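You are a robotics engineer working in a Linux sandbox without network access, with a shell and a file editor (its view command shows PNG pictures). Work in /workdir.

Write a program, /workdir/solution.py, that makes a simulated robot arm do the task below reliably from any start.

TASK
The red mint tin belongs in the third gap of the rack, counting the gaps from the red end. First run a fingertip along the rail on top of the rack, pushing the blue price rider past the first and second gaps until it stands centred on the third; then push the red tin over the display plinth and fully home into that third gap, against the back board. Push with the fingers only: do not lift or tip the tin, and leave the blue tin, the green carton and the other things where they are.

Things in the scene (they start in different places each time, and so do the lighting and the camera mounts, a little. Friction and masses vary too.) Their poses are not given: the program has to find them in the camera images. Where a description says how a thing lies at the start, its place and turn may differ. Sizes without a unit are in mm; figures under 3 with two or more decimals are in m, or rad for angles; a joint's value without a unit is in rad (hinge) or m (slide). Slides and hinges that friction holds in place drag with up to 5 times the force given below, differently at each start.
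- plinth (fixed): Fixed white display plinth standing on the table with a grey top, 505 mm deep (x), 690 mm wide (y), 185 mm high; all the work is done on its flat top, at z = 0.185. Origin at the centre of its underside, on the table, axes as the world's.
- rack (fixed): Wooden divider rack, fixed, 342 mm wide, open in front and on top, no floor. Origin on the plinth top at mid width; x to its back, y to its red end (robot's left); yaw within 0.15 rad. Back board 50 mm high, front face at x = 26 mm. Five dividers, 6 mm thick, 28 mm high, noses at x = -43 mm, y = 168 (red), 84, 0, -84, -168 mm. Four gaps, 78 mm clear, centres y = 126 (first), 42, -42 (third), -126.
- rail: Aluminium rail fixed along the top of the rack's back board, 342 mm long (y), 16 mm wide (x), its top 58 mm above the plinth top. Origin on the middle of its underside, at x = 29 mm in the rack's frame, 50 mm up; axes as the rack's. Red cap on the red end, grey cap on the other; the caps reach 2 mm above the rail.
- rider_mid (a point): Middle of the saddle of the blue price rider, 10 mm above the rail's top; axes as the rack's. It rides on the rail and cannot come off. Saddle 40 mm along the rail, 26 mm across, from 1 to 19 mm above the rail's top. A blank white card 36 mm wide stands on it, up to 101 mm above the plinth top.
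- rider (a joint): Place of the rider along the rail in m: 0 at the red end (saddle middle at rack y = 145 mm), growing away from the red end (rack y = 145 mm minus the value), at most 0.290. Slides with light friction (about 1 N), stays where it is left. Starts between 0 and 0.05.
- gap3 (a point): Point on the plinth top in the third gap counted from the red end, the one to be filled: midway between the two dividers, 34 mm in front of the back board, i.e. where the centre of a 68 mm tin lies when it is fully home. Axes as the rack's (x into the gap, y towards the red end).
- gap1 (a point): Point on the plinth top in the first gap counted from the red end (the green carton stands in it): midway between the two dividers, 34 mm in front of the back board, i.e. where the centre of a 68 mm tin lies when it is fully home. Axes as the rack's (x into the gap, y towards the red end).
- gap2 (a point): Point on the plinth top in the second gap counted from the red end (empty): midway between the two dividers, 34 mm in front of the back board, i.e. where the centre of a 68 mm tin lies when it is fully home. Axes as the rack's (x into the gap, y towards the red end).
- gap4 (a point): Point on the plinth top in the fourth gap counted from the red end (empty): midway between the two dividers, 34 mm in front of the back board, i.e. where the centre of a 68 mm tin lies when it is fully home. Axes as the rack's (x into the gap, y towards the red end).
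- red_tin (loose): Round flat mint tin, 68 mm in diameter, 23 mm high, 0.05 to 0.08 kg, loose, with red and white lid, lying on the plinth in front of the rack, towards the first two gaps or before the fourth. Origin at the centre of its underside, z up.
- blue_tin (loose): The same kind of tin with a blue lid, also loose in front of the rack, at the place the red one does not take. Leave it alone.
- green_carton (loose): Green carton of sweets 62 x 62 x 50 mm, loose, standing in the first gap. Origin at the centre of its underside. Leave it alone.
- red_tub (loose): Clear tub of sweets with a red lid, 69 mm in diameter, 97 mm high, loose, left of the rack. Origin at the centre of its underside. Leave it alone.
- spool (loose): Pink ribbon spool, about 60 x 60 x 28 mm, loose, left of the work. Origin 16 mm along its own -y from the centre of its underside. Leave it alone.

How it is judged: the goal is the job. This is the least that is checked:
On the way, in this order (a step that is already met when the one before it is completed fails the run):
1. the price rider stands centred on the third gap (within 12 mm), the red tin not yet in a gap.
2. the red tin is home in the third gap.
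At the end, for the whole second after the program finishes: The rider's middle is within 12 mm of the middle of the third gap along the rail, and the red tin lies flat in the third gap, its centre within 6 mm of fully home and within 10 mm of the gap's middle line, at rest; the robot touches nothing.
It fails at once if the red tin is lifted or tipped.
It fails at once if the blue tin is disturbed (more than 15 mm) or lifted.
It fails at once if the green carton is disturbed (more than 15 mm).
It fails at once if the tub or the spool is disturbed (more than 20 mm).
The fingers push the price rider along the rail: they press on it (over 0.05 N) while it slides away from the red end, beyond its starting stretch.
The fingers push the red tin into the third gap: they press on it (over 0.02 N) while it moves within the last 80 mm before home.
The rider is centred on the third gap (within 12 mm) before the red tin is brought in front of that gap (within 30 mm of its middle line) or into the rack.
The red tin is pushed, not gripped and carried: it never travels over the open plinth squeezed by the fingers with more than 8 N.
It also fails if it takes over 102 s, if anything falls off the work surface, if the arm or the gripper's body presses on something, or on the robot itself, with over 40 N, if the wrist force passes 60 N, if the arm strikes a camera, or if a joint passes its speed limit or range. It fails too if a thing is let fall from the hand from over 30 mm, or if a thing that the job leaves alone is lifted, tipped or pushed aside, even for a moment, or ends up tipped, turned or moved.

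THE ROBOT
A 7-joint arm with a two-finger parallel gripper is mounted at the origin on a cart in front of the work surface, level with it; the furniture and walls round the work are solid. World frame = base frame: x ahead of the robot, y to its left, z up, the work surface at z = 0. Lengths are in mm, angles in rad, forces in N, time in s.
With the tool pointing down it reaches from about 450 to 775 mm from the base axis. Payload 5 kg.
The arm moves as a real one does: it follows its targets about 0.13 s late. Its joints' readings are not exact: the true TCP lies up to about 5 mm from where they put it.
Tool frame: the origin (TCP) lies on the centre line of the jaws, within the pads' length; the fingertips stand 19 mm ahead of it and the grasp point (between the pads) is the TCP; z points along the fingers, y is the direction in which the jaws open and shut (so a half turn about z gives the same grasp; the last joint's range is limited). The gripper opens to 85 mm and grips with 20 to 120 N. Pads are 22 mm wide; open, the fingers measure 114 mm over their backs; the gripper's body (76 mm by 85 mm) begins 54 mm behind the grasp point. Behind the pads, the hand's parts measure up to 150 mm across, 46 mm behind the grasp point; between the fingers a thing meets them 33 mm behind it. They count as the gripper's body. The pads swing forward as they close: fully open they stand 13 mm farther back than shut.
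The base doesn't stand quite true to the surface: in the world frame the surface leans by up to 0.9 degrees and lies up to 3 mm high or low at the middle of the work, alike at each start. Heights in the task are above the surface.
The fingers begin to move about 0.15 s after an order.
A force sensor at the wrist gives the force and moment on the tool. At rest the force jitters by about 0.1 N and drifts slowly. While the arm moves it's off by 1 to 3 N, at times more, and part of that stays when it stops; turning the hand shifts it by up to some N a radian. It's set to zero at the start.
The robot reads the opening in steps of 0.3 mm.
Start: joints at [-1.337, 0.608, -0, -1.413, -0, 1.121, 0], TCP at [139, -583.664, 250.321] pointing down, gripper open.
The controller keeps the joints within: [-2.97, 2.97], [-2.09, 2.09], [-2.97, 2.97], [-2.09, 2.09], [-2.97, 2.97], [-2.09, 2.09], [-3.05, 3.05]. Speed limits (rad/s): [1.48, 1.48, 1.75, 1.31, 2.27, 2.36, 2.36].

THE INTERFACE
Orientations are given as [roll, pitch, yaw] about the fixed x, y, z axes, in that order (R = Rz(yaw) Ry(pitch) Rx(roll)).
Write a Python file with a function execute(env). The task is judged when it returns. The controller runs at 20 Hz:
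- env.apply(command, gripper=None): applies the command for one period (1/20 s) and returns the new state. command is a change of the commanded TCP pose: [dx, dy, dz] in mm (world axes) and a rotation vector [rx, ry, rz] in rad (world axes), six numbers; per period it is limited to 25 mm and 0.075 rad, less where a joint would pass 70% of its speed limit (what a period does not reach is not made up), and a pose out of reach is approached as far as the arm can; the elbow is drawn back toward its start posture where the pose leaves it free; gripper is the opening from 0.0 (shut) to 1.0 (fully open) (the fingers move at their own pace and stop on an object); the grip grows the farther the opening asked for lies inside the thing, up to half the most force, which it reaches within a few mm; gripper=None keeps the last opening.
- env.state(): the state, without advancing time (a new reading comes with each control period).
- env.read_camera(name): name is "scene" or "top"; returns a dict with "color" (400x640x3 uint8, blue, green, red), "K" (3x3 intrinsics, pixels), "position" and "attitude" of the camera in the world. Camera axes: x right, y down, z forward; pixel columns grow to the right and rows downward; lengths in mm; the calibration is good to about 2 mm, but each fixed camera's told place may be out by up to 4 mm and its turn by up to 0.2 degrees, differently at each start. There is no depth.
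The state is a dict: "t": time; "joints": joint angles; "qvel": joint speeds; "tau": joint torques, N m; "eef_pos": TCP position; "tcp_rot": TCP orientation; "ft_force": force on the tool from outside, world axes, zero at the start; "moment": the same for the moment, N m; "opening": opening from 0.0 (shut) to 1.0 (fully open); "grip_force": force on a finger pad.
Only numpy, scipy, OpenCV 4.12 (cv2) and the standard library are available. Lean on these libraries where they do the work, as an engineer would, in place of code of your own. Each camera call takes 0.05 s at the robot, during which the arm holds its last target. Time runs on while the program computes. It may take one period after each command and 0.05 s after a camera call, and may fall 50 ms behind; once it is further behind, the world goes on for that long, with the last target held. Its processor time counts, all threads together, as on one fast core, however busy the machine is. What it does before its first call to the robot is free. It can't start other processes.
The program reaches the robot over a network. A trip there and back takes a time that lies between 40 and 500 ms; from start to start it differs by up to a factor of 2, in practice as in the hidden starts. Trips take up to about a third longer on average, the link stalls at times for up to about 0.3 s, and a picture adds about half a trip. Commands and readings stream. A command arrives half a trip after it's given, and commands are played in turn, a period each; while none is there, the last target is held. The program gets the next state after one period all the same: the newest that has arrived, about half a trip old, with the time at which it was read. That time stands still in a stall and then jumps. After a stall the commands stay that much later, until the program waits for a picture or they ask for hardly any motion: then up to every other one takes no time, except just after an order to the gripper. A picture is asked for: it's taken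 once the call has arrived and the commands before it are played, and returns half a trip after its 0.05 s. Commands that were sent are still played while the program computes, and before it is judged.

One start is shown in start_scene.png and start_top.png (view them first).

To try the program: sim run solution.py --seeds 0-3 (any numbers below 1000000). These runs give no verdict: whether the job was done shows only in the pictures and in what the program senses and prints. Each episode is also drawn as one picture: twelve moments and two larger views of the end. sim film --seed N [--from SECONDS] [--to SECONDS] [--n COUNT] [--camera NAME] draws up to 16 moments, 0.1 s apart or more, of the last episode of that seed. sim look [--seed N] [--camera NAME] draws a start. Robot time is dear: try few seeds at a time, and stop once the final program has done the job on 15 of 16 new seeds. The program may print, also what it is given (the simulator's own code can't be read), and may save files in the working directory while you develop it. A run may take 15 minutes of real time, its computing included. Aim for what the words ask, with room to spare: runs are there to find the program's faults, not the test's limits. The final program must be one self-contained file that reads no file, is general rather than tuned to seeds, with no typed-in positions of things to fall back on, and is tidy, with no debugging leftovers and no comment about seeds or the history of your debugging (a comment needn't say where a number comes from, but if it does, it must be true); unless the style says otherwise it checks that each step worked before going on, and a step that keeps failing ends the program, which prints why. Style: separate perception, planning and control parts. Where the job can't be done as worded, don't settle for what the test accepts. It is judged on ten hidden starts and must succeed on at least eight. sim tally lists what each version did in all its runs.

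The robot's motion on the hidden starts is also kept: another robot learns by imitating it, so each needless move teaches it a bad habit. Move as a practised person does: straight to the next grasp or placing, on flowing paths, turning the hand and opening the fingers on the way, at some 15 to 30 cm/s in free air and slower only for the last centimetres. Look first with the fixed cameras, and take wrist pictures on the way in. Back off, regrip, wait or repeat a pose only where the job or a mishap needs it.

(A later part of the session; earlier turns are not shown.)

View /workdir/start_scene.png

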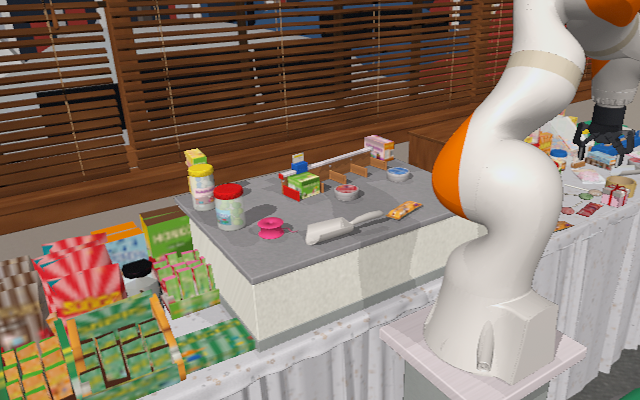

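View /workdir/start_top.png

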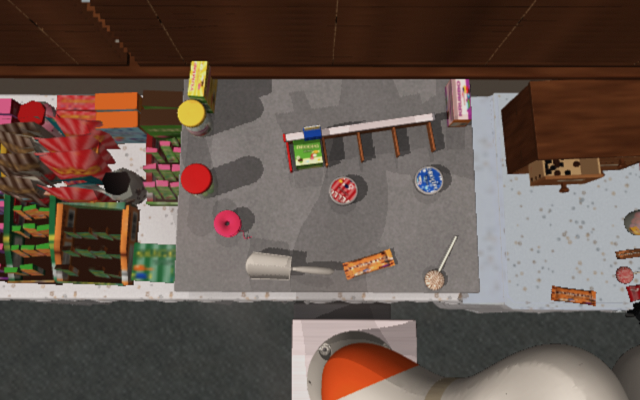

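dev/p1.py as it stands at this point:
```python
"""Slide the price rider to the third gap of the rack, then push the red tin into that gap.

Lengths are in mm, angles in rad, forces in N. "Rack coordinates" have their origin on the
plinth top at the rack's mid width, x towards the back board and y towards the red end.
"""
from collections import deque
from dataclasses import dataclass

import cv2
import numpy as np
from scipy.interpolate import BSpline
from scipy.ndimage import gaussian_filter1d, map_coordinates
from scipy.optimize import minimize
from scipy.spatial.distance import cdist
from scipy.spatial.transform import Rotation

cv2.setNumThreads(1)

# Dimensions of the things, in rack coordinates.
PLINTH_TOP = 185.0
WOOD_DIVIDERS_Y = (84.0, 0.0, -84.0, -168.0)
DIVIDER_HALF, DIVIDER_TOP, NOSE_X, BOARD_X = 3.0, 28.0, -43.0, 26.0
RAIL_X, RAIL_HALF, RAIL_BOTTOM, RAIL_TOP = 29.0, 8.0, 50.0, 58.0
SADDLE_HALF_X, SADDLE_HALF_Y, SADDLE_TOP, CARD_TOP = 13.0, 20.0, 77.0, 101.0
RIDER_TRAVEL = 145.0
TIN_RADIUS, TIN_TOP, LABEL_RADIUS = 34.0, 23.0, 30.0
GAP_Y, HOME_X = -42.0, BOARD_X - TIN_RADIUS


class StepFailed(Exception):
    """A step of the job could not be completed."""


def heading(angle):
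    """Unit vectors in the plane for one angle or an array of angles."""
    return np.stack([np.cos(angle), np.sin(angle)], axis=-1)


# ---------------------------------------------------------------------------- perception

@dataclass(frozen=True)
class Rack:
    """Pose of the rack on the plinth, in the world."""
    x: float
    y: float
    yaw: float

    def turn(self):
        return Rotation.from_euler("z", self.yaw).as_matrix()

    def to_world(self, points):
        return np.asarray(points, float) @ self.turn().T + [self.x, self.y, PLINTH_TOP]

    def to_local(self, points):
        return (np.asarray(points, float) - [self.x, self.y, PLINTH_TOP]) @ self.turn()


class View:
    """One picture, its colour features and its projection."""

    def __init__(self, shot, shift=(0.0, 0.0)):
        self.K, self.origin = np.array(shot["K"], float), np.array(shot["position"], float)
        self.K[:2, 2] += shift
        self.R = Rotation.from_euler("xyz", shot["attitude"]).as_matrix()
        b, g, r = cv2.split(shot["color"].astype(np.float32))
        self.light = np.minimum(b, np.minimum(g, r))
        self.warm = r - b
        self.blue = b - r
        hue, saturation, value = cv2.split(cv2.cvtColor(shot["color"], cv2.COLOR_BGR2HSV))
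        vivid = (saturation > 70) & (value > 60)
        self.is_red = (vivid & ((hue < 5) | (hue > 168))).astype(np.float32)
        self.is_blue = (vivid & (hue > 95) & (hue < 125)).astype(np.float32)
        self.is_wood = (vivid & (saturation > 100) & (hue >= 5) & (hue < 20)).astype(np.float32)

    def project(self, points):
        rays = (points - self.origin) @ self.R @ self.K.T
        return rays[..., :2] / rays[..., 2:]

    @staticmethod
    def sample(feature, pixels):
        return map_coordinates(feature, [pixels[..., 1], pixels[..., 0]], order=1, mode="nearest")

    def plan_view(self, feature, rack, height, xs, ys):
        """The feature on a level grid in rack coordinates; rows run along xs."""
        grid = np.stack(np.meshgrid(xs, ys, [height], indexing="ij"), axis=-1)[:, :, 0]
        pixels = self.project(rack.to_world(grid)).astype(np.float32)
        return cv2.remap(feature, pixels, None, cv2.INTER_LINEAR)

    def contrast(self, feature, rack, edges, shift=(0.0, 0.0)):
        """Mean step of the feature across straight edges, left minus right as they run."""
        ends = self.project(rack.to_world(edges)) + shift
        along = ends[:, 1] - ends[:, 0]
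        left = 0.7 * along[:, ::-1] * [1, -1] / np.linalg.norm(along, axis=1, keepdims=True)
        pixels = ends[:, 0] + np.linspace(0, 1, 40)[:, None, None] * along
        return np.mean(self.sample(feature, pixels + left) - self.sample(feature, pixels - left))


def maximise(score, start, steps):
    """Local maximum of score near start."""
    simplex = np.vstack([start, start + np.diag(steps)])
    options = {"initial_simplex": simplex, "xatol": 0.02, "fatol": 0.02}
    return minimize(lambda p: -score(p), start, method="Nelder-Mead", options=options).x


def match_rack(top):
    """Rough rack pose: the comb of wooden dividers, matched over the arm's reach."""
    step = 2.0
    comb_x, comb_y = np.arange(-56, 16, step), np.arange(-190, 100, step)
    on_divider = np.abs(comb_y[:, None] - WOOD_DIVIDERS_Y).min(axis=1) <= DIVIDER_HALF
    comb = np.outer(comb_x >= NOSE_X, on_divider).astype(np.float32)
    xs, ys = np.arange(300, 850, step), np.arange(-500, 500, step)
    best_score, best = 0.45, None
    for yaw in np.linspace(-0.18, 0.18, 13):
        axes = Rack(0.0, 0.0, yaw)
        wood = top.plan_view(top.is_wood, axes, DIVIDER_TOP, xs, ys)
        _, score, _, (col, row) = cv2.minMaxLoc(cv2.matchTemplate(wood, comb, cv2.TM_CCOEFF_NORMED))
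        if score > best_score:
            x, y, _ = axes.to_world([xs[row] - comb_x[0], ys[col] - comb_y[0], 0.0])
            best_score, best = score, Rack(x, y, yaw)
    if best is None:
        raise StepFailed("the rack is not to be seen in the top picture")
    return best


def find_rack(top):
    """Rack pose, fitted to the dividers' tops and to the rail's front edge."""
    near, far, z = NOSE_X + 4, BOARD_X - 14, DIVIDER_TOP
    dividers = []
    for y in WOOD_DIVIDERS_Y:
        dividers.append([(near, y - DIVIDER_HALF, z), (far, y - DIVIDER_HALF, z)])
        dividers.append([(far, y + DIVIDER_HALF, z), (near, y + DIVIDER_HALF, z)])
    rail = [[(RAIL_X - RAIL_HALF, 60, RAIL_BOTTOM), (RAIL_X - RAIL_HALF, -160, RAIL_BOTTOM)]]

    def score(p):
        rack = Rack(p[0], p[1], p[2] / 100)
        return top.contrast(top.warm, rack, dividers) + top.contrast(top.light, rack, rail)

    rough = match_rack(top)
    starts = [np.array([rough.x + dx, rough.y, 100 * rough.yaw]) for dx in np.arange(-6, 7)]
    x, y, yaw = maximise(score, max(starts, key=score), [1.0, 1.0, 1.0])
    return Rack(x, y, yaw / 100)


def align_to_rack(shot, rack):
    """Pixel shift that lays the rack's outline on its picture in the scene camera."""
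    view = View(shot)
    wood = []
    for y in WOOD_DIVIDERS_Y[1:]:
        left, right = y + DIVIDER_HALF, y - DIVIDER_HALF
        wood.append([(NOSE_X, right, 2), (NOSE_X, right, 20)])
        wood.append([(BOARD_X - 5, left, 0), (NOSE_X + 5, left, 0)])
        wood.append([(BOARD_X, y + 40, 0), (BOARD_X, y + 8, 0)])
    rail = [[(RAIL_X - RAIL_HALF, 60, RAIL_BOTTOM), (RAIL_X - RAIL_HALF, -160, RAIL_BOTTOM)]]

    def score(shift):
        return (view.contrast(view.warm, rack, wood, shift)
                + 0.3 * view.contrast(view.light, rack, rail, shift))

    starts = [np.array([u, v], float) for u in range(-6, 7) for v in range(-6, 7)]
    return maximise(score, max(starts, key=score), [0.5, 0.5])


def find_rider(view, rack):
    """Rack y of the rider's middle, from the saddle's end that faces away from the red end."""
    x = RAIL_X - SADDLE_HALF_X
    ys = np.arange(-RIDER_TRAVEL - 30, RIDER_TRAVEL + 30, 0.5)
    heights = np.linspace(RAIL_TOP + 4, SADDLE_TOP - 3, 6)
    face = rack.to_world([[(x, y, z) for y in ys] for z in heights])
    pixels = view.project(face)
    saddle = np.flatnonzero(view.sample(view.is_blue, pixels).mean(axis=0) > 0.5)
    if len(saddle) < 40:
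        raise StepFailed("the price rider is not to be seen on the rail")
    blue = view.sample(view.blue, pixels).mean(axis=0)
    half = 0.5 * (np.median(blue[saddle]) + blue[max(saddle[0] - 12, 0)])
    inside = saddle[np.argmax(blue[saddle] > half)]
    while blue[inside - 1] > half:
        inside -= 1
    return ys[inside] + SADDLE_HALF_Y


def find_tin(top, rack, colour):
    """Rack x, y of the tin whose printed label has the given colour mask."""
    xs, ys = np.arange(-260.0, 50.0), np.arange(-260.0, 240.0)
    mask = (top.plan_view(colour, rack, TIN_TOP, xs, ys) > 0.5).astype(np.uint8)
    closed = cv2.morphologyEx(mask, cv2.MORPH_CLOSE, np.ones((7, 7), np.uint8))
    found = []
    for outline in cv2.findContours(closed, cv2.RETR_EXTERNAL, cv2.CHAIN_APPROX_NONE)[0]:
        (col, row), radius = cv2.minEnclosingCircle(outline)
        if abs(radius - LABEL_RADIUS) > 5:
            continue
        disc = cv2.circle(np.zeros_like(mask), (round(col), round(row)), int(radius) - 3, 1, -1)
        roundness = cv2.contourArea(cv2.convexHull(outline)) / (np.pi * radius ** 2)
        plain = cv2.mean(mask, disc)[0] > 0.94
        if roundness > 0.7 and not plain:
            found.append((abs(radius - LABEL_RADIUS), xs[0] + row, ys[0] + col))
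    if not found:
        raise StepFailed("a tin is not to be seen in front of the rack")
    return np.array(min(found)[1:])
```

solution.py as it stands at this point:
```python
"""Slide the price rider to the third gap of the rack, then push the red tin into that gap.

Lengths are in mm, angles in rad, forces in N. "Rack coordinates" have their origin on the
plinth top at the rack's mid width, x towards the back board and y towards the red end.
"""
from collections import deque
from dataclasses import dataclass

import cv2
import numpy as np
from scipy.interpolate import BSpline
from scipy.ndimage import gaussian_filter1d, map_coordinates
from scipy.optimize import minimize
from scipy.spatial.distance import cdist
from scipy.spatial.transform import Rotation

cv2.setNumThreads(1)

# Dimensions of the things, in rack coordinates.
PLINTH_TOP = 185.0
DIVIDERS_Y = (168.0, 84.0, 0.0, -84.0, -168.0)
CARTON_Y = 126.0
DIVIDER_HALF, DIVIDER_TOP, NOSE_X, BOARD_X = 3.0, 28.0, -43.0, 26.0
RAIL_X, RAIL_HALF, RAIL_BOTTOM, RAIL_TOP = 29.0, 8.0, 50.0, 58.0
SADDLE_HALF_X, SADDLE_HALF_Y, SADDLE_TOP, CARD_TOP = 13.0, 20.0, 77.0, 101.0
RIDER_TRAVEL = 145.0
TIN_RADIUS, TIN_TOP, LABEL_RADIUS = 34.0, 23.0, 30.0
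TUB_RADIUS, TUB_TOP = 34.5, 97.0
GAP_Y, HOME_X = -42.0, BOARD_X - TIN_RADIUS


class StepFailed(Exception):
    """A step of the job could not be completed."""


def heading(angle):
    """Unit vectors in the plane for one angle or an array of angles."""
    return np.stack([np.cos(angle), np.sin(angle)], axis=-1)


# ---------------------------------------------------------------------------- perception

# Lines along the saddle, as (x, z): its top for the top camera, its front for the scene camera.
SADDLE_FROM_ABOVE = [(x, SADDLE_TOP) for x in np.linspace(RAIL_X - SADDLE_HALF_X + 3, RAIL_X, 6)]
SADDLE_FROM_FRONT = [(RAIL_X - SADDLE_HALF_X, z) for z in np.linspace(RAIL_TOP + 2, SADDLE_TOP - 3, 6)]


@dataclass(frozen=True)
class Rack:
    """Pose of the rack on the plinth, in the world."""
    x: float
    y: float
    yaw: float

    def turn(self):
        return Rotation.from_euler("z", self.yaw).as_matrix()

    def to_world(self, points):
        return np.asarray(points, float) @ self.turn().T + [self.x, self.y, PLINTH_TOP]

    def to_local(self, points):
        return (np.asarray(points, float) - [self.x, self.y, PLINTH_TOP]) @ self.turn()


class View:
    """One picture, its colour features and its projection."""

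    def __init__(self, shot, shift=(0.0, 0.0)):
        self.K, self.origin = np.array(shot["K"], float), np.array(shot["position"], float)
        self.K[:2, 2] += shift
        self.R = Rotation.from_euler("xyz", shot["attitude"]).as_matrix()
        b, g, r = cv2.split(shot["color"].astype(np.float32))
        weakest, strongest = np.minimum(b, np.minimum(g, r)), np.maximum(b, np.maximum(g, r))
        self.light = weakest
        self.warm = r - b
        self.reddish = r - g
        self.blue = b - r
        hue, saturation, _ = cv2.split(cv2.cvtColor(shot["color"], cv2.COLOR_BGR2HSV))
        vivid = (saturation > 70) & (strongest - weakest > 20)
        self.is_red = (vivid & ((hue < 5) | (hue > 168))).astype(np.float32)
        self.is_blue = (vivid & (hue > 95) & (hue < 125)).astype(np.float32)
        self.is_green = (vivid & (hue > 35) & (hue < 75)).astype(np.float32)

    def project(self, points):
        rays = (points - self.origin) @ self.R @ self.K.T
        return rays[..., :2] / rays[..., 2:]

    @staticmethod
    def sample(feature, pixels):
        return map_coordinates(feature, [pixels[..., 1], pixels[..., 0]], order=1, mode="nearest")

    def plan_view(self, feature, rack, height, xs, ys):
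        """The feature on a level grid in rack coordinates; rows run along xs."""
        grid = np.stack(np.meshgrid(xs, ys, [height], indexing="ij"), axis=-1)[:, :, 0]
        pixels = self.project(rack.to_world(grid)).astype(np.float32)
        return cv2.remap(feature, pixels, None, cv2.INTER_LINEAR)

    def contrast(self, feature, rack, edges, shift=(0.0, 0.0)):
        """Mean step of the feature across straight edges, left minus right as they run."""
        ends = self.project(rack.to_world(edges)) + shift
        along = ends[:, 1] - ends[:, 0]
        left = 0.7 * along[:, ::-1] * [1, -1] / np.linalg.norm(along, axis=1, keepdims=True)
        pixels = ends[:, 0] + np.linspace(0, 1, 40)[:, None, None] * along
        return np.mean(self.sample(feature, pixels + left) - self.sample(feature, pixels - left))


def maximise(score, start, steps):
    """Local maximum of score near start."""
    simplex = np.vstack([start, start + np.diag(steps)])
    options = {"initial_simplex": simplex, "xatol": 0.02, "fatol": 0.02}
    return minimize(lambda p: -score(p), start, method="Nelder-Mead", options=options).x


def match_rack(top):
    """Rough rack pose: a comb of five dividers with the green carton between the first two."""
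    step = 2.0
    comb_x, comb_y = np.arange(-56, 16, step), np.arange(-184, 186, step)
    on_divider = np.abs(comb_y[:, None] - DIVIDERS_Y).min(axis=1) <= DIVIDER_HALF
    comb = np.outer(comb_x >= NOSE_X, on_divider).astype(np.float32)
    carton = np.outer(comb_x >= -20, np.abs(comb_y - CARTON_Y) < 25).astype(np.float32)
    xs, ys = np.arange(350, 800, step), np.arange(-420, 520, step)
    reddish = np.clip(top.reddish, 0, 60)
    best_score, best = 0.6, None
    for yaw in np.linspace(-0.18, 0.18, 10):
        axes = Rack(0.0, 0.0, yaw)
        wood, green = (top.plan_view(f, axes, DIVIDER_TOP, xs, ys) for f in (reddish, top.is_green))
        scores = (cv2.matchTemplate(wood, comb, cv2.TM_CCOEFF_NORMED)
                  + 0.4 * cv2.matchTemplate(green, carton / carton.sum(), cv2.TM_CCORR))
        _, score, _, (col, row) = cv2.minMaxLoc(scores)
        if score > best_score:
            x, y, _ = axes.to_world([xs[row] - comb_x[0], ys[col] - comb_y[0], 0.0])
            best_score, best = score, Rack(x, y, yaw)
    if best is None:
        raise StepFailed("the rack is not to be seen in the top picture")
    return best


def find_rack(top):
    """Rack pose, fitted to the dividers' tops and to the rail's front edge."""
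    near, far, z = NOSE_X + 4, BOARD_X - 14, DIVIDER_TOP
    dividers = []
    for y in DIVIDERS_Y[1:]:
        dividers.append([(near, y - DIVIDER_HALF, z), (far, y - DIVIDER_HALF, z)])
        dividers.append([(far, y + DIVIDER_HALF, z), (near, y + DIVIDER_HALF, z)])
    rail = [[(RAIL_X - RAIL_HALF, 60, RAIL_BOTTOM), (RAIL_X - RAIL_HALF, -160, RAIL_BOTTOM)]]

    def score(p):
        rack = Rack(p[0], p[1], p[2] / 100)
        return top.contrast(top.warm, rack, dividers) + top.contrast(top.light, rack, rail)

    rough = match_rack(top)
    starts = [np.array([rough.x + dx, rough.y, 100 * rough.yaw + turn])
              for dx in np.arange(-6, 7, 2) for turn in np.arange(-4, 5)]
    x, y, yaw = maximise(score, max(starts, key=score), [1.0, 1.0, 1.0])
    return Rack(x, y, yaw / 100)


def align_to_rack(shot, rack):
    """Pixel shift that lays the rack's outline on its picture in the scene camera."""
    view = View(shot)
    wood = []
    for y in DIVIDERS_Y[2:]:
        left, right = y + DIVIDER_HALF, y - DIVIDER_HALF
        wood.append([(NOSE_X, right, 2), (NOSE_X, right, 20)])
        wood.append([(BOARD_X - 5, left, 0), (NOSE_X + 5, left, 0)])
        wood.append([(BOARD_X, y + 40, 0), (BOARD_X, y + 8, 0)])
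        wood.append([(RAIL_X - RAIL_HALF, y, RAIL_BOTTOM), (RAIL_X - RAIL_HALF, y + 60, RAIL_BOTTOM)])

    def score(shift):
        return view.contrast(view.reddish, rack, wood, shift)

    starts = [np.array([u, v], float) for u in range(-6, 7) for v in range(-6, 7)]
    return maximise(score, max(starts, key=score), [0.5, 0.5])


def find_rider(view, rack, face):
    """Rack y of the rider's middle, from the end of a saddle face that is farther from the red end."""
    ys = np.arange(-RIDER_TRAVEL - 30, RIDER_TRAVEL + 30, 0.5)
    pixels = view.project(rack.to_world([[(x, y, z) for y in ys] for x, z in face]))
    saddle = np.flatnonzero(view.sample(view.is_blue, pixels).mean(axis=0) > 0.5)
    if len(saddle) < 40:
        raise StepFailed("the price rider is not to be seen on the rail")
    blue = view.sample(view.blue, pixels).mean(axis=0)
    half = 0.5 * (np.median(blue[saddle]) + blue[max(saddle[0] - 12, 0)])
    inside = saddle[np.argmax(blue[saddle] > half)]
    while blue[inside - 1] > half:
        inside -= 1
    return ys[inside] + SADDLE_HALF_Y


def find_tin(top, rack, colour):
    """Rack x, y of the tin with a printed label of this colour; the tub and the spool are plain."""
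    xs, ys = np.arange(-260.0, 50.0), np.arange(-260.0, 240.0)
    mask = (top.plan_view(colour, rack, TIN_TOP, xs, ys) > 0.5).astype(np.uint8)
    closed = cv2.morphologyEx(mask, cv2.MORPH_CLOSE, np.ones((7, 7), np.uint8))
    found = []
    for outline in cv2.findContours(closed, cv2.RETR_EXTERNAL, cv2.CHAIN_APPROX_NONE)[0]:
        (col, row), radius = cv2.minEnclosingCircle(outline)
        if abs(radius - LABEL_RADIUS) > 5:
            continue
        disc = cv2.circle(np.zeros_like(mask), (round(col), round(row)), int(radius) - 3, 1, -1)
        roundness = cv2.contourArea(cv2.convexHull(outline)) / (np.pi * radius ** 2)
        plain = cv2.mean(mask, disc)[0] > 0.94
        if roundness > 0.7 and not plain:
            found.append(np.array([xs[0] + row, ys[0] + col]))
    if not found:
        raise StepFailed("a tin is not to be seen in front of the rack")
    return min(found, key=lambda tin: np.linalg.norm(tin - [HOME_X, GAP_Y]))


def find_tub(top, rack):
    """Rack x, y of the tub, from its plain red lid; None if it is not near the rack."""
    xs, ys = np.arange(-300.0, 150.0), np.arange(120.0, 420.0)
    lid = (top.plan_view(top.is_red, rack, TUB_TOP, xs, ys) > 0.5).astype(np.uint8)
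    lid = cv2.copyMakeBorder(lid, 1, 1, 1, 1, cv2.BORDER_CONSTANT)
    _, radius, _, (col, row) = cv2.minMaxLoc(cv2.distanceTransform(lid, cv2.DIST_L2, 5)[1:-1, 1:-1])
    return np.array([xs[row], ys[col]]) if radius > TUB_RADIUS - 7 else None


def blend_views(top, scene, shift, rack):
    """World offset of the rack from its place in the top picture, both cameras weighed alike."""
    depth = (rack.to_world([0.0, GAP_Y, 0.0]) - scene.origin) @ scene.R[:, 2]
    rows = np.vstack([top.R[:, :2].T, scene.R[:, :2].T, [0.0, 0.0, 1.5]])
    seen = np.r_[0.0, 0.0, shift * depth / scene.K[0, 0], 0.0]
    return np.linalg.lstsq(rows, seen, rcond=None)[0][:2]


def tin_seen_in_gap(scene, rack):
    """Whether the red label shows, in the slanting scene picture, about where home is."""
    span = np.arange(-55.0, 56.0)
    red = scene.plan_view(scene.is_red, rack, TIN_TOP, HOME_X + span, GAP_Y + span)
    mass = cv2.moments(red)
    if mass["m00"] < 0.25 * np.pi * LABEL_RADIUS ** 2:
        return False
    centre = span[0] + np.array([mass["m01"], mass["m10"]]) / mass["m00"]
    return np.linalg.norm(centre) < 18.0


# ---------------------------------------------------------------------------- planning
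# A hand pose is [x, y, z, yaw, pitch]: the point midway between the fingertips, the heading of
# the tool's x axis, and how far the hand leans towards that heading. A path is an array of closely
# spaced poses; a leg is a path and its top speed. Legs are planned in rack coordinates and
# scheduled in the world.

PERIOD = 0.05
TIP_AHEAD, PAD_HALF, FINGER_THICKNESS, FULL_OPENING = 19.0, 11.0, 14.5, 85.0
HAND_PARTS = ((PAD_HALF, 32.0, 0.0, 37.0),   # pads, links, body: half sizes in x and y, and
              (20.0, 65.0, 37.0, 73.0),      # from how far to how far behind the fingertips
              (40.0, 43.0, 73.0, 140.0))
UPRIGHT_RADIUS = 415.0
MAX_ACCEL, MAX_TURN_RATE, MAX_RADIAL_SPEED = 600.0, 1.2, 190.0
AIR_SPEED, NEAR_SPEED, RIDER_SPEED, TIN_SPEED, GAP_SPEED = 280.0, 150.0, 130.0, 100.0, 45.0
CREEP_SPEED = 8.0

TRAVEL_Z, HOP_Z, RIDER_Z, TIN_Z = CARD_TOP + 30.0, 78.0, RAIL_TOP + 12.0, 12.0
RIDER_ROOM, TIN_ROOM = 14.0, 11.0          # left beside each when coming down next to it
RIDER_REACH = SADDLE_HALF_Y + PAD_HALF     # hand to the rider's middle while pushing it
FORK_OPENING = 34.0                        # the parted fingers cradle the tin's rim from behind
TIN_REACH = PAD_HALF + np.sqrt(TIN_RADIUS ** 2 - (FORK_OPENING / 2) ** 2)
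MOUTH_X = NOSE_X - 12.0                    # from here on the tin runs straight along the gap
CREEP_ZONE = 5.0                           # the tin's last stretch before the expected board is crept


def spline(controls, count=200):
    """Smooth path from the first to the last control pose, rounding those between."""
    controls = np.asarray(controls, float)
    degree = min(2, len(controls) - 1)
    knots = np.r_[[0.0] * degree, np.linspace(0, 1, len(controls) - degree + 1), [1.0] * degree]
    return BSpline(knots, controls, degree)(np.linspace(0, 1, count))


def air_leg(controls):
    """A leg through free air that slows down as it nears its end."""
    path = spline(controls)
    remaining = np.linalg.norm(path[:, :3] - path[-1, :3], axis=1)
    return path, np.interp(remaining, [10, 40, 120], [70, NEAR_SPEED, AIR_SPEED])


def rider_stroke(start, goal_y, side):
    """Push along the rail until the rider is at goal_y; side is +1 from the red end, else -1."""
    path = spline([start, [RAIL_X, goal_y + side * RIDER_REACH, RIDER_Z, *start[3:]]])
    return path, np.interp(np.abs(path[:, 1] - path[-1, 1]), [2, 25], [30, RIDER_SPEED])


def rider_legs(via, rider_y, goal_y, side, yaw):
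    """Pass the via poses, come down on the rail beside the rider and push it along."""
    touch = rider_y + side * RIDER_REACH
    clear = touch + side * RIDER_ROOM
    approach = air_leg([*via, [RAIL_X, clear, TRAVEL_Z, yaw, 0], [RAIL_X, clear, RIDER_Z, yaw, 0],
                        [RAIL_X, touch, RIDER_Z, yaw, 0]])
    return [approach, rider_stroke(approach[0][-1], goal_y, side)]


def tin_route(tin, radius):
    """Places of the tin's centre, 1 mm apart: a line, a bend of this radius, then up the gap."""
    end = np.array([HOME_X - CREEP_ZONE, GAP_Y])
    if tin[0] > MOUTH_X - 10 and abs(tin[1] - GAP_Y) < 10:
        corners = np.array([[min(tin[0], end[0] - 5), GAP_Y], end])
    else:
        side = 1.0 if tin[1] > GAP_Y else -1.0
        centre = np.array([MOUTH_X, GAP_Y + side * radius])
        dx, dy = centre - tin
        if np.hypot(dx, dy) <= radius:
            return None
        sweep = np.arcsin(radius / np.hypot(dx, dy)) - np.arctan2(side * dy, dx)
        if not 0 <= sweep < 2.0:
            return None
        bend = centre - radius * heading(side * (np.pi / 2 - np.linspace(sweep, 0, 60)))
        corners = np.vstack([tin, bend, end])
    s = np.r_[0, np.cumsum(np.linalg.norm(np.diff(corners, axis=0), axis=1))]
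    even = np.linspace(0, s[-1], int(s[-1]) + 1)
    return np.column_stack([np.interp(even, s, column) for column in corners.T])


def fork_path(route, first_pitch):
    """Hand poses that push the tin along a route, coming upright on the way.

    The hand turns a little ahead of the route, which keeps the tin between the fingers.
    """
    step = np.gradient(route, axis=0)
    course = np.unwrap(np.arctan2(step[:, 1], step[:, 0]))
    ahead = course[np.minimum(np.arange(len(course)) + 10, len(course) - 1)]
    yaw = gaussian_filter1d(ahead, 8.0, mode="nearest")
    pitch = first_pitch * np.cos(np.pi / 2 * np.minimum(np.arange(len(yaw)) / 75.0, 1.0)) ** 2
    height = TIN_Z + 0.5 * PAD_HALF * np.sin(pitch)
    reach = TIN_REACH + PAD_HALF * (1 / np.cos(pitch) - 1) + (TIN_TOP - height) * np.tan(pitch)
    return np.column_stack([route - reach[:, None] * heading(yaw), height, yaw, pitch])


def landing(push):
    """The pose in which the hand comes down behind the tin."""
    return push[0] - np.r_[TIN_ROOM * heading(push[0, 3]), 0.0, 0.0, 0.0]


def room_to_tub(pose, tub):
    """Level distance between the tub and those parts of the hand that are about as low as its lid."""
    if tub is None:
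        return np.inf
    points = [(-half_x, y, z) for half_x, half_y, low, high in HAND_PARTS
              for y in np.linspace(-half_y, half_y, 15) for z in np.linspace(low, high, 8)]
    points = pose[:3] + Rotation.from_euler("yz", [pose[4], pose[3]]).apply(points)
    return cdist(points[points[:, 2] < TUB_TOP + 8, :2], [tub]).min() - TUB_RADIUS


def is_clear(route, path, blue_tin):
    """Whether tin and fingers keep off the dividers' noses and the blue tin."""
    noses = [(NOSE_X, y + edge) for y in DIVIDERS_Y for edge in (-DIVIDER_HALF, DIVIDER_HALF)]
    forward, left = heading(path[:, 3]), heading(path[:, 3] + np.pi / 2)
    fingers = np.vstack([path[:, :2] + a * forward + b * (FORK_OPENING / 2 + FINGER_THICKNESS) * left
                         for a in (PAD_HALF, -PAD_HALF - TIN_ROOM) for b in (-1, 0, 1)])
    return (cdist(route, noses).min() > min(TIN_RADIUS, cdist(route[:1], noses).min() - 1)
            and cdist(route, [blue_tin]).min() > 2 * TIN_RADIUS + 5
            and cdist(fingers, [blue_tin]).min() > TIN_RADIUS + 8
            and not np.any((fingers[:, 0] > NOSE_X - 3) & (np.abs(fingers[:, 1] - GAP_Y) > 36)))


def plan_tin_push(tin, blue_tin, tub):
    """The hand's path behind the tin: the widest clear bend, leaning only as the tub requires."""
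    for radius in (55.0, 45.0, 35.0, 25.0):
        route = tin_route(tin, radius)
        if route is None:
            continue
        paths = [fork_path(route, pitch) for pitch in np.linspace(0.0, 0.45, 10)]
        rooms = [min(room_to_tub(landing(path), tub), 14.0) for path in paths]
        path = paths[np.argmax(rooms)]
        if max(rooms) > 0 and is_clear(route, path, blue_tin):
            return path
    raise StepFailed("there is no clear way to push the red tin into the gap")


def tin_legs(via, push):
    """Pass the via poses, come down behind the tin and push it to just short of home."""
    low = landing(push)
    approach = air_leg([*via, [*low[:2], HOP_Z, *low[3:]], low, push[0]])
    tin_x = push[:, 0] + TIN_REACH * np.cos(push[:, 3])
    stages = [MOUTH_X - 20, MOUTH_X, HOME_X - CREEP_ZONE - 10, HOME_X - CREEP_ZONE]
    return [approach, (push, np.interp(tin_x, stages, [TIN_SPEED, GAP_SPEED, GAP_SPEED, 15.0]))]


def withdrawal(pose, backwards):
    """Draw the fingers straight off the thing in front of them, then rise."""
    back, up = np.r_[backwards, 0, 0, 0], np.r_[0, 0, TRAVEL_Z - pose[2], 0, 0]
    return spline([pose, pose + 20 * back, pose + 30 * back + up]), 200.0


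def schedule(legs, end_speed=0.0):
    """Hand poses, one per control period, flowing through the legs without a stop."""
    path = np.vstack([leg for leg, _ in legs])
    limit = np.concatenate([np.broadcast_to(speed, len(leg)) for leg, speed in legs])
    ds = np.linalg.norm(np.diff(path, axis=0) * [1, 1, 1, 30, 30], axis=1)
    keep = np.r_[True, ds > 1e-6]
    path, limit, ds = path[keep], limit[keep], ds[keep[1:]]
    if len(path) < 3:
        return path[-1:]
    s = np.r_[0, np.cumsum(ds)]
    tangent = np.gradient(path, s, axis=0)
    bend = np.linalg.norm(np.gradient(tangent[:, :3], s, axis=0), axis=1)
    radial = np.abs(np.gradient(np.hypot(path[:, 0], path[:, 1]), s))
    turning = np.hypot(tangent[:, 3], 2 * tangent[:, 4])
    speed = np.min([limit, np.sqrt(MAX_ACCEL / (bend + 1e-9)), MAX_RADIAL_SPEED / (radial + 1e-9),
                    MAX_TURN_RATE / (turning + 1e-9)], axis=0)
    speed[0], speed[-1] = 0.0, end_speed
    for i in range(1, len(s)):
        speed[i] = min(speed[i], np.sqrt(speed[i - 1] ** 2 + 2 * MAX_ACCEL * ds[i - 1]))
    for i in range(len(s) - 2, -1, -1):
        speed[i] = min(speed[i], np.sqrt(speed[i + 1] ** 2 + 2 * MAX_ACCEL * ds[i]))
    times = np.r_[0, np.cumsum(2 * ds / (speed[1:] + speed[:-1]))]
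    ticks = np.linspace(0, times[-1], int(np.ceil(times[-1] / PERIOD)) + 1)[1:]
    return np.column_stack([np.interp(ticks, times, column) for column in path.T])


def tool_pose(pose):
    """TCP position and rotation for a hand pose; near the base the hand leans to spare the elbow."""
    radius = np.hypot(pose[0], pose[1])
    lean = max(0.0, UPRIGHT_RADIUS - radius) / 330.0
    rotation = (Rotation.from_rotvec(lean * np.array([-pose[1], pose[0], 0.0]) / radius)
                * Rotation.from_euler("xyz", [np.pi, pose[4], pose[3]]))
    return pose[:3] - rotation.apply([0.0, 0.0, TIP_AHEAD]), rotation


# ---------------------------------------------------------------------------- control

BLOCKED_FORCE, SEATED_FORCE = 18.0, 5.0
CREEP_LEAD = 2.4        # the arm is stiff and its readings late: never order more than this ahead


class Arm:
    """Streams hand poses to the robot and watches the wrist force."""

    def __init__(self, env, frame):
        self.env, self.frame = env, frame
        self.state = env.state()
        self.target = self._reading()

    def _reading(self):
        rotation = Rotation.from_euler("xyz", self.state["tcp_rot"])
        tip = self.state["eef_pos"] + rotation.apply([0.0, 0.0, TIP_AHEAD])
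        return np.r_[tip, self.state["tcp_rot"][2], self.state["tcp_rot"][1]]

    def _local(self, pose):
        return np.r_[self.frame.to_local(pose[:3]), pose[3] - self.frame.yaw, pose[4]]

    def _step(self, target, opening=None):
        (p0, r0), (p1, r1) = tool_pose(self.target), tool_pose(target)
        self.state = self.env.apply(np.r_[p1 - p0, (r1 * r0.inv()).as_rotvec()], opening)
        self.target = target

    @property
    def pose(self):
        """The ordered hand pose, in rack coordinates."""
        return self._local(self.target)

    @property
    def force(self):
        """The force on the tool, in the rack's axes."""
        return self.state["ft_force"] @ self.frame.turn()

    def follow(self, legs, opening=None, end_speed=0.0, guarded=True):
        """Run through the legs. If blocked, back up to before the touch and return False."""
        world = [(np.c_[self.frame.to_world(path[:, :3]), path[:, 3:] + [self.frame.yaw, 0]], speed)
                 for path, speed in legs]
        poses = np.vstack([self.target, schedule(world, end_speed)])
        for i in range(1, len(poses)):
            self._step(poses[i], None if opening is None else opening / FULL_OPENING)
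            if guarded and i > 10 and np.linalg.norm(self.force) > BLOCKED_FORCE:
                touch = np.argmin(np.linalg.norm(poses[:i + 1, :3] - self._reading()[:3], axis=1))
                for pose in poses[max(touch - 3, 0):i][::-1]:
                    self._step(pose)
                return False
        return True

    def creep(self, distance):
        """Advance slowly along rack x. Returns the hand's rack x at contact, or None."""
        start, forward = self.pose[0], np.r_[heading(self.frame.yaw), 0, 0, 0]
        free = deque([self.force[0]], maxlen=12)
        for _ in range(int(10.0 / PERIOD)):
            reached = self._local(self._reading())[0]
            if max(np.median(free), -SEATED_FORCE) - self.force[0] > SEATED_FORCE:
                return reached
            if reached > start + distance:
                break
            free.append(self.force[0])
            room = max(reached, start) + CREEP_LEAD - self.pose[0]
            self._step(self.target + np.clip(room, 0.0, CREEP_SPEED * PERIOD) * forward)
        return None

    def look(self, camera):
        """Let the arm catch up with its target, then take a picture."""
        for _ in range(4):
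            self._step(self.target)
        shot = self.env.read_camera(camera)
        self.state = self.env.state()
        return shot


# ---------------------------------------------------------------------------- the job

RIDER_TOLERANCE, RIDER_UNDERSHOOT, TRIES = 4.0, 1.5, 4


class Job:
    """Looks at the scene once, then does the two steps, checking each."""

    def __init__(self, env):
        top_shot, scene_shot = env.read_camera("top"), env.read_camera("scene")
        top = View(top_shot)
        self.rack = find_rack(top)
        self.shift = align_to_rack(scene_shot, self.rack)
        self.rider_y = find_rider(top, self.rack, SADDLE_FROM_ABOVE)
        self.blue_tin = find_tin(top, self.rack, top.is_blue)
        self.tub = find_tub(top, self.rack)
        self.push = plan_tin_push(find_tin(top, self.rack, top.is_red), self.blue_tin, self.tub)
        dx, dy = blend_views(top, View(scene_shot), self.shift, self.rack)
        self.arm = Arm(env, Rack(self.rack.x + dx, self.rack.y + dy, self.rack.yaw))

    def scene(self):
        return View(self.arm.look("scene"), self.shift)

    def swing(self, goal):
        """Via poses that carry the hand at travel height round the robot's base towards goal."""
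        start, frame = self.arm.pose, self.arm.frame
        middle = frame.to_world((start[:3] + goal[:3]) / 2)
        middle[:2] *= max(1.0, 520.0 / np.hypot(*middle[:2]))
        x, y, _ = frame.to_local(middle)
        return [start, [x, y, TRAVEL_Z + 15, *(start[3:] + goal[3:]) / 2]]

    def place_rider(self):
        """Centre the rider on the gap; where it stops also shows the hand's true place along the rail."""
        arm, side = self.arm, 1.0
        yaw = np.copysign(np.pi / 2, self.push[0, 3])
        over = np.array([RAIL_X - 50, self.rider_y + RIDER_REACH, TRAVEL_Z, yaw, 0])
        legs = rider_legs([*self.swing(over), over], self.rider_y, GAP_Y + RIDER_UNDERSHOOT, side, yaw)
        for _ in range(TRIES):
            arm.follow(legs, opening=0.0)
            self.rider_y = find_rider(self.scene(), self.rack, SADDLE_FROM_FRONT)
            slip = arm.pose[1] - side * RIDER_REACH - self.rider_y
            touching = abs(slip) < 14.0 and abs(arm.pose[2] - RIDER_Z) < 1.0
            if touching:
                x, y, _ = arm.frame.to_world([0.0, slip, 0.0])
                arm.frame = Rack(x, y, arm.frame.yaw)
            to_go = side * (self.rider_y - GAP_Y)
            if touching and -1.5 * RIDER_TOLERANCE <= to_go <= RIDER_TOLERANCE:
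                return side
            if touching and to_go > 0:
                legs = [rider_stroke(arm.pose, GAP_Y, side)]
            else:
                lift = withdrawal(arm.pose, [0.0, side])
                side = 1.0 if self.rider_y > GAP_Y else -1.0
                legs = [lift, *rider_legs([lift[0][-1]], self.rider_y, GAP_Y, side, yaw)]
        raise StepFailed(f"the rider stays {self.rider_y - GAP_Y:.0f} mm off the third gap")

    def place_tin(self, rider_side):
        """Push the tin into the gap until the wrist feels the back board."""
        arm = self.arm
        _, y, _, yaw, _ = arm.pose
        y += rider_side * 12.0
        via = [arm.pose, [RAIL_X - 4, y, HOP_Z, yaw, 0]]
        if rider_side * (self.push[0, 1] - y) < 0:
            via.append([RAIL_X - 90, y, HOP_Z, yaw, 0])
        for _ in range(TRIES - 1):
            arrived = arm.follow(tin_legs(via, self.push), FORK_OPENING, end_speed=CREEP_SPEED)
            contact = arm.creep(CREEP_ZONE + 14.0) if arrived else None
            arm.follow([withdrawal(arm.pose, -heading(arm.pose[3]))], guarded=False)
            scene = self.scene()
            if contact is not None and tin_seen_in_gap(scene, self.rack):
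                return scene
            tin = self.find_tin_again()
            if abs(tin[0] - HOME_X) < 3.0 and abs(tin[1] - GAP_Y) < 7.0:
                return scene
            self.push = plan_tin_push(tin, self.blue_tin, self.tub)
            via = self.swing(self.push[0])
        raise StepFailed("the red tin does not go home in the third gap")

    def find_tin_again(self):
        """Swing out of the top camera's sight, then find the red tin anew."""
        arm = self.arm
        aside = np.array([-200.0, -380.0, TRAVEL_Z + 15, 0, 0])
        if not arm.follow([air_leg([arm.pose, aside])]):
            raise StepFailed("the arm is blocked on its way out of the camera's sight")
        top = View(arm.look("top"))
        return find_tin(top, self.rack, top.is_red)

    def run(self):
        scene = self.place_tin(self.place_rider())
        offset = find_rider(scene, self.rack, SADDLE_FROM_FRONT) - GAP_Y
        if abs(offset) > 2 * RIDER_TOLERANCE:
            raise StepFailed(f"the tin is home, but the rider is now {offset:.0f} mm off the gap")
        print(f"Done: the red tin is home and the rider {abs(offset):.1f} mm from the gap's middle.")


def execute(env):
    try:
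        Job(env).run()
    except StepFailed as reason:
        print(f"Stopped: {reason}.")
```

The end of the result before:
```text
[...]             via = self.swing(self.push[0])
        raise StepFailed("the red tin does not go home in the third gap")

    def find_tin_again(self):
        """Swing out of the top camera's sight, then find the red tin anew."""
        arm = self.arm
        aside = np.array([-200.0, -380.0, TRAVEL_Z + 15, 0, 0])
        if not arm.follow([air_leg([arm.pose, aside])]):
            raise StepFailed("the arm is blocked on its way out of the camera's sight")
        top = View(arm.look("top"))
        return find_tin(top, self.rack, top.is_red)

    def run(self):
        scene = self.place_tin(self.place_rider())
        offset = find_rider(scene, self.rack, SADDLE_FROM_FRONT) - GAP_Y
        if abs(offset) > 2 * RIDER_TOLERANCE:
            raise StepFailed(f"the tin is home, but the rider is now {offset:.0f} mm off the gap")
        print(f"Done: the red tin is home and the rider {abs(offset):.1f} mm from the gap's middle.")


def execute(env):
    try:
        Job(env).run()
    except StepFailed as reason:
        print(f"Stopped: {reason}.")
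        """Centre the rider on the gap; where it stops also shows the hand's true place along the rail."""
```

```bash
cd /workdir; grep ^C dev/o.txt | sort -k4 -n | tail -8;  grep ^C dev/o.txt | awk '$3>0.6' | sort -k3 -n | sed -n 1,3p
python - <<'E'
s=open('solution.py').read()
def R(a,b,n=1):
    global s
    assert s.count(a)==n,(a,s.count(a))
    s=s.replace(a,b)
R("RIDER_TRAVEL","RIDER_LIMIT_Y",3)
R("UPRIGHT_RADIUS = 415.0","UPRIGHT_RADIUS = 415.0                       # nearer the base, an upright hand overbends the elbow")
R("# the tin's last stretch before the expected board is crept","# the creep starts this far before the board is expected")
R('''"""Centre the rider on the gap; where it stops also shows the hand's true place along the rail."""''',
'''"""Centre the rider on the gap and return the side of it on which the fingers end.

        Where the rider stops shows the hand's true place along the rail. The arm's frame is
        corrected by that, which later lines the tin up with the gap.
        """''')
R("""        weakest, strongest = np.minimum(b, np.minimum(g, r)), np.maximum(b, np.maximum(g, r))
        self.light = weakest
""","        self.light = np.minimum(b, np.minimum(g, r))\n")
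R("hue, saturation, _ =","hue, saturation, value ="); R("(strongest - weakest > 20)","(value - self.light > 20)")
R("RIDER_TOLERANCE, RIDER_UNDERSHOOT, TRIES = 4.0, 1.5, 4","RIDER_TOLERANCE, RIDER_UNDERSHOOT = 4.0, 1.5\nRIDER_TRIES, TIN_TRIES = 4, 3")
R("range(TRIES):","range(RIDER_TRIES):"); R("range(TRIES - 1)","range(TIN_TRIES)")
R('''until the wrist feels the back board."""''','''until the wrist feels the back board; returns the last view."""''')
open('solution.py','w').write(s)
E
sim run solution.py --seeds 200-207
```

```text
C 29.0 0.93 0.83 -115 67
C 29.9 0.92 0.83 -117 -140
C 30.5 0.92 0.83 -110 -137
C 30.4 0.95 0.84 -106 81
C 32.0 0.4 0.88 -258 187
C 34.6 0.44 0.93 -62 236
C 33.7 0.84 0.96 -150 211
C 34.6 0.47 0.98 -102 236
C 33.7 0.84 0.96 -150 211
C 28.8 0.88 0.65 -111 78
C 28.5 0.89 0.66 -107 76
seed 200: ran (16.85 s, 0.22 s of it while the program computed)
  peaks (forces smoothed over 0.04 s; joint_speed as a share of its limit): {'wrist_N': 17.75, 'joint_speed': 0.57}
  printed:
    Done: the red tin is home and the rider 1.0 mm from the gap's middle.
seed 201: ran (17.12 s, 0.21 s of it while the program computed)
  peaks (forces smoothed over 0.04 s; joint_speed as a share of its limit): {'wrist_N': 20.68, 'joint_speed': 0.55}
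  printed:
    Done: the red tin is home and the rider 1.0 mm from the gap's middle.
seed 202: ran (17.08 s, 0.23 s of it while the program computed)
  peaks (forces smoothed over 0.04 s; joint_speed as a share of its limit): {'wrist_N': 18.72, 'joint_speed': 0.57}
  printed:
    Done: the red tin is home and the rider 0.5 mm from the gap's middle.
seed 203: ran (17.99 s, 0.21 s of it while the program computed)
  peaks (forces smoothed over 0.04 s; joint_speed as a share of its limit): {'wrist_N': 20.91, 'joint_speed': 0.56}
  printed:
    Done: the red tin is home and the rider 3.0 mm from the gap's middle.
seed 204: ran (17.5 s, 0.21 s of it while the program computed)
  peaks (forces smoothed over 0.04 s; joint_speed as a share of its limit): {'wrist_N': 22.58, 'joint_speed': 0.56}
  printed:
    Done: the red tin is home and the rider 3.0 mm from the gap's middle.
seed 205: ran (16.82 s, 0.2 s of it while the program computed)
  peaks (forces smoothed over 0.04 s; joint_speed as a share of its limit): {'wrist_N': 21.79, 'joint_speed': 0.57}
  printed:
    Done: the red tin is home and the rider 2.0 mm from the gap's middle.
seed 206: ran (16.91 s, 0.21 s of it while the program computed)
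  peaks (forces smoothed over 0.04 s; joint_speed as a share of its limit): {'wrist_N': 20.85, 'joint_speed': 0.55}
  printed:
    Done: the red tin is home and the rider 2.5 mm from the gap's middle.
seed 207: ran (17.15 s, 0.21 s of it while the program computed)
  peaks (forces smoothed over 0.04 s; joint_speed as a share of its limit): {'wrist_N': 17.96, 'joint_speed': 0.57}
  printed:
    Done: the red tin is home and the rider 4.5 mm from the gap's middle.
seed 200 drawn, picture: /workdir/pics/film_27_200.png
seed 201 drawn, picture: /workdir/pics/film_27_201.png
seed 202 drawn, picture: /workdir/pics/film_27_202.png
seed 203 drawn, picture: /workdir/pics/film_27_203.png
seed 204 drawn, picture: /workdir/pics/film_27_204.png
seed 205 drawn, picture: /workdir/pics/film_27_205.png
seed 206 drawn, picture: /workdir/pics/film_27_206.png
seed 207 drawn, picture: /workdir/pics/film_27_207.png
8 run
```

```bash
cd /workdir; sim run solution.py --seeds 208-215 | grep -v drawn; sim tally; python - <<'E'
import cv2,glob,numpy as np
T=[]
for s in range(200,216):
    im=cv2.imread(glob.glob(f'pics/film_*_{s}.png')[0]); h=im.shape[0]
    c=cv2.resize(im[h-450+120:h-450+270,790:1030],None,fx=2,fy=2,interpolation=cv2.INTER_CUBIC); cv2.putText(c,str(s),(5,20),0,.7,(0,255,255),2); T.append(c)
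cv2.imwrite('dev/a.png',np.vstack([np.hstack(T[i:i+4]) for i in range(0,16,4)]))
E
```

View /workdir/dev/a.png

```text
seed 208: ran (16.83 s, 0.2 s of it while the program computed)
  peaks (forces smoothed over 0.04 s; joint_speed as a share of its limit): {'wrist_N': 19.84, 'joint_speed': 0.58}
  printed:
    Done: the red tin is home and the rider 1.0 mm from the gap's middle.
seed 209: ran (17.27 s, 0.19 s of it while the program computed)
  peaks (forces smoothed over 0.04 s; joint_speed as a share of its limit): {'wrist_N': 18.8, 'joint_speed': 0.57}
  printed:
    Done: the red tin is home and the rider 1.0 mm from the gap's middle.
seed 210: ran (17.24 s, 0.2 s of it while the program computed)
  peaks (forces smoothed over 0.04 s; joint_speed as a share of its limit): {'wrist_N': 20.3, 'joint_speed': 0.58}
  printed:
    Done: the red tin is home and the rider 2.0 mm from the gap's middle.
seed 211: ran (17.42 s, 0.22 s of it while the program computed)
  peaks (forces smoothed over 0.04 s; joint_speed as a share of its limit): {'wrist_N': 19.62, 'joint_speed': 0.55}
  printed:
    Done: the red tin is home and the rider 1.0 mm from the gap's middle.
seed 212: ran (16.91 s, 0.2 s of it while the program computed)
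  peaks (forces smoothed over 0.04 s; joint_speed as a share of its limit): {'wrist_N': 17.95, 'joint_speed': 0.57}
  printed:
    Done: the red tin is home and the rider 2.5 mm from the gap's middle.
seed 213: ran (16.77 s, 0.23 s of it while the program computed)
  peaks (forces smoothed over 0.04 s; joint_speed as a share of its limit): {'wrist_N': 16.18, 'joint_speed': 0.55}
  printed:
    Done: the red tin is home and the rider 0.5 mm from the gap's middle.
seed 214: ran (16.87 s, 0.22 s of it while the program computed)
  peaks (forces smoothed over 0.04 s; joint_speed as a share of its limit): {'wrist_N': 21.46, 'joint_speed': 0.58}
  printed:
    Done: the red tin is home and the rider 0.5 mm from the gap's middle.
seed 215: ran (17.27 s, 0.2 s of it while the program computed)
  peaks (forces smoothed over 0.04 s; joint_speed as a share of its limit): {'wrist_N': 22.98, 'joint_speed': 0.58}
  printed:
    Done: the red tin is home and the rider 1.5 mm from the gap's middle.
8 run
version 1, dev/cap.py: 8 runs, on seeds 0-7; peak wrist force 0 N, highest fall 0 mm, largest shift of a thing to be left alone 0 mm
version 2, dev/probe.py: 2 runs, on seeds 2-3; peak wrist force 41 N, highest fall 0 mm, largest shift of a thing to be left alone 0 mm
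version 3, dev/run.py: 2 runs, on seeds 3-4; peak wrist force 13 N, highest fall 0 mm, largest shift of a thing to be left alone 0 mm
version 4, dev/run.py: 4 runs, on seeds 125,131,138-139; peak wrist force 23 N, highest fall 0 mm, largest shift of a thing to be left alone 0 mm
version 5, dev/f1.py: 1 runs, on seeds 6; peak wrist force 21 N, highest fall 0 mm, largest shift of a thing to be left alone 0 mm
version 6, dev/f2.py: 1 runs, on seeds 5; peak wrist force 17 N, highest fall 0 mm, largest shift of a thing to be left alone 0 mm
version 7, dev/f3.py: 1 runs, on seeds 7; peak wrist force 21 N, highest fall 0 mm, largest shift of a thing to be left alone 0 mm
version 8, solution.py as it stands: 16 runs, on seeds 200-215; peak wrist force 23 N, highest fall 0 mm, largest shift of a thing to be left alone 0 mm
```

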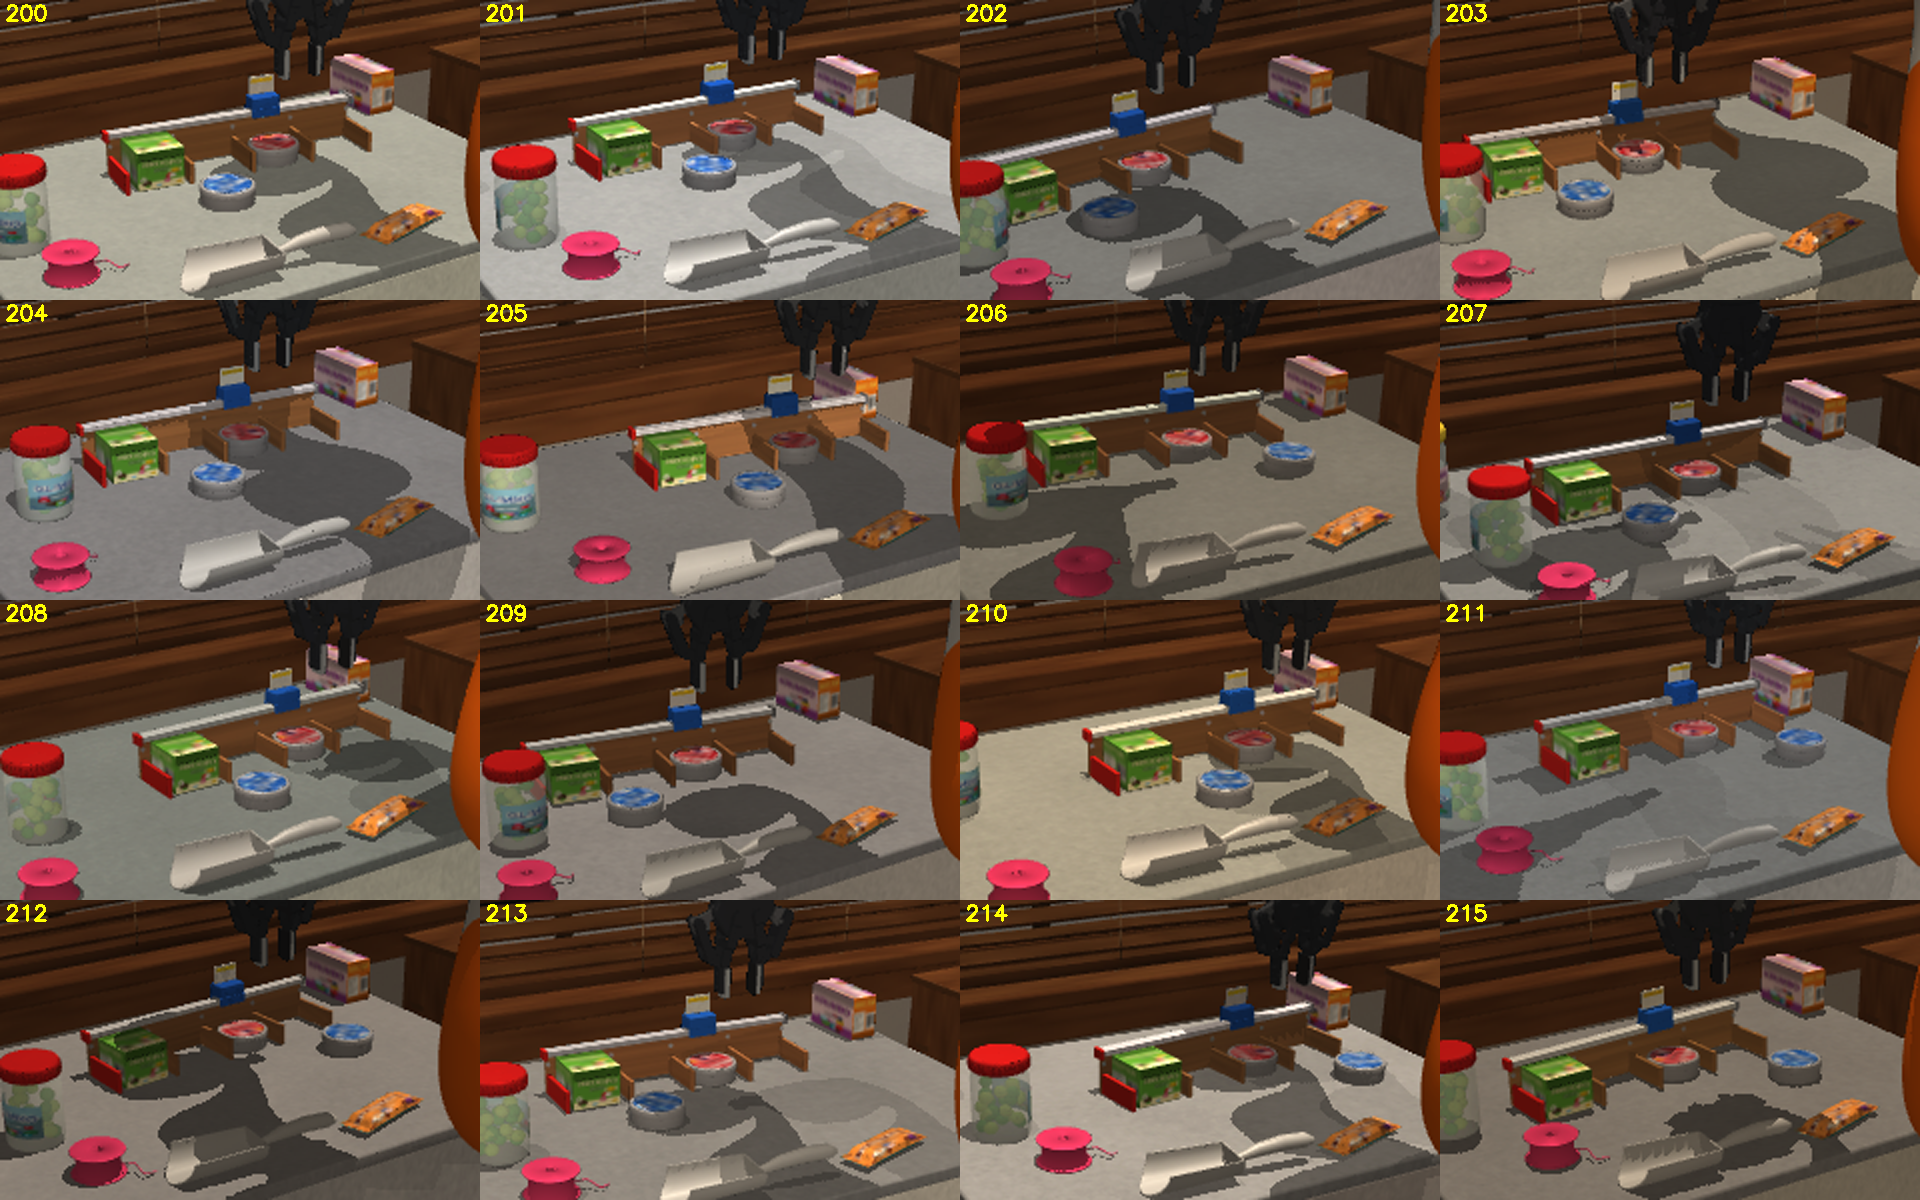

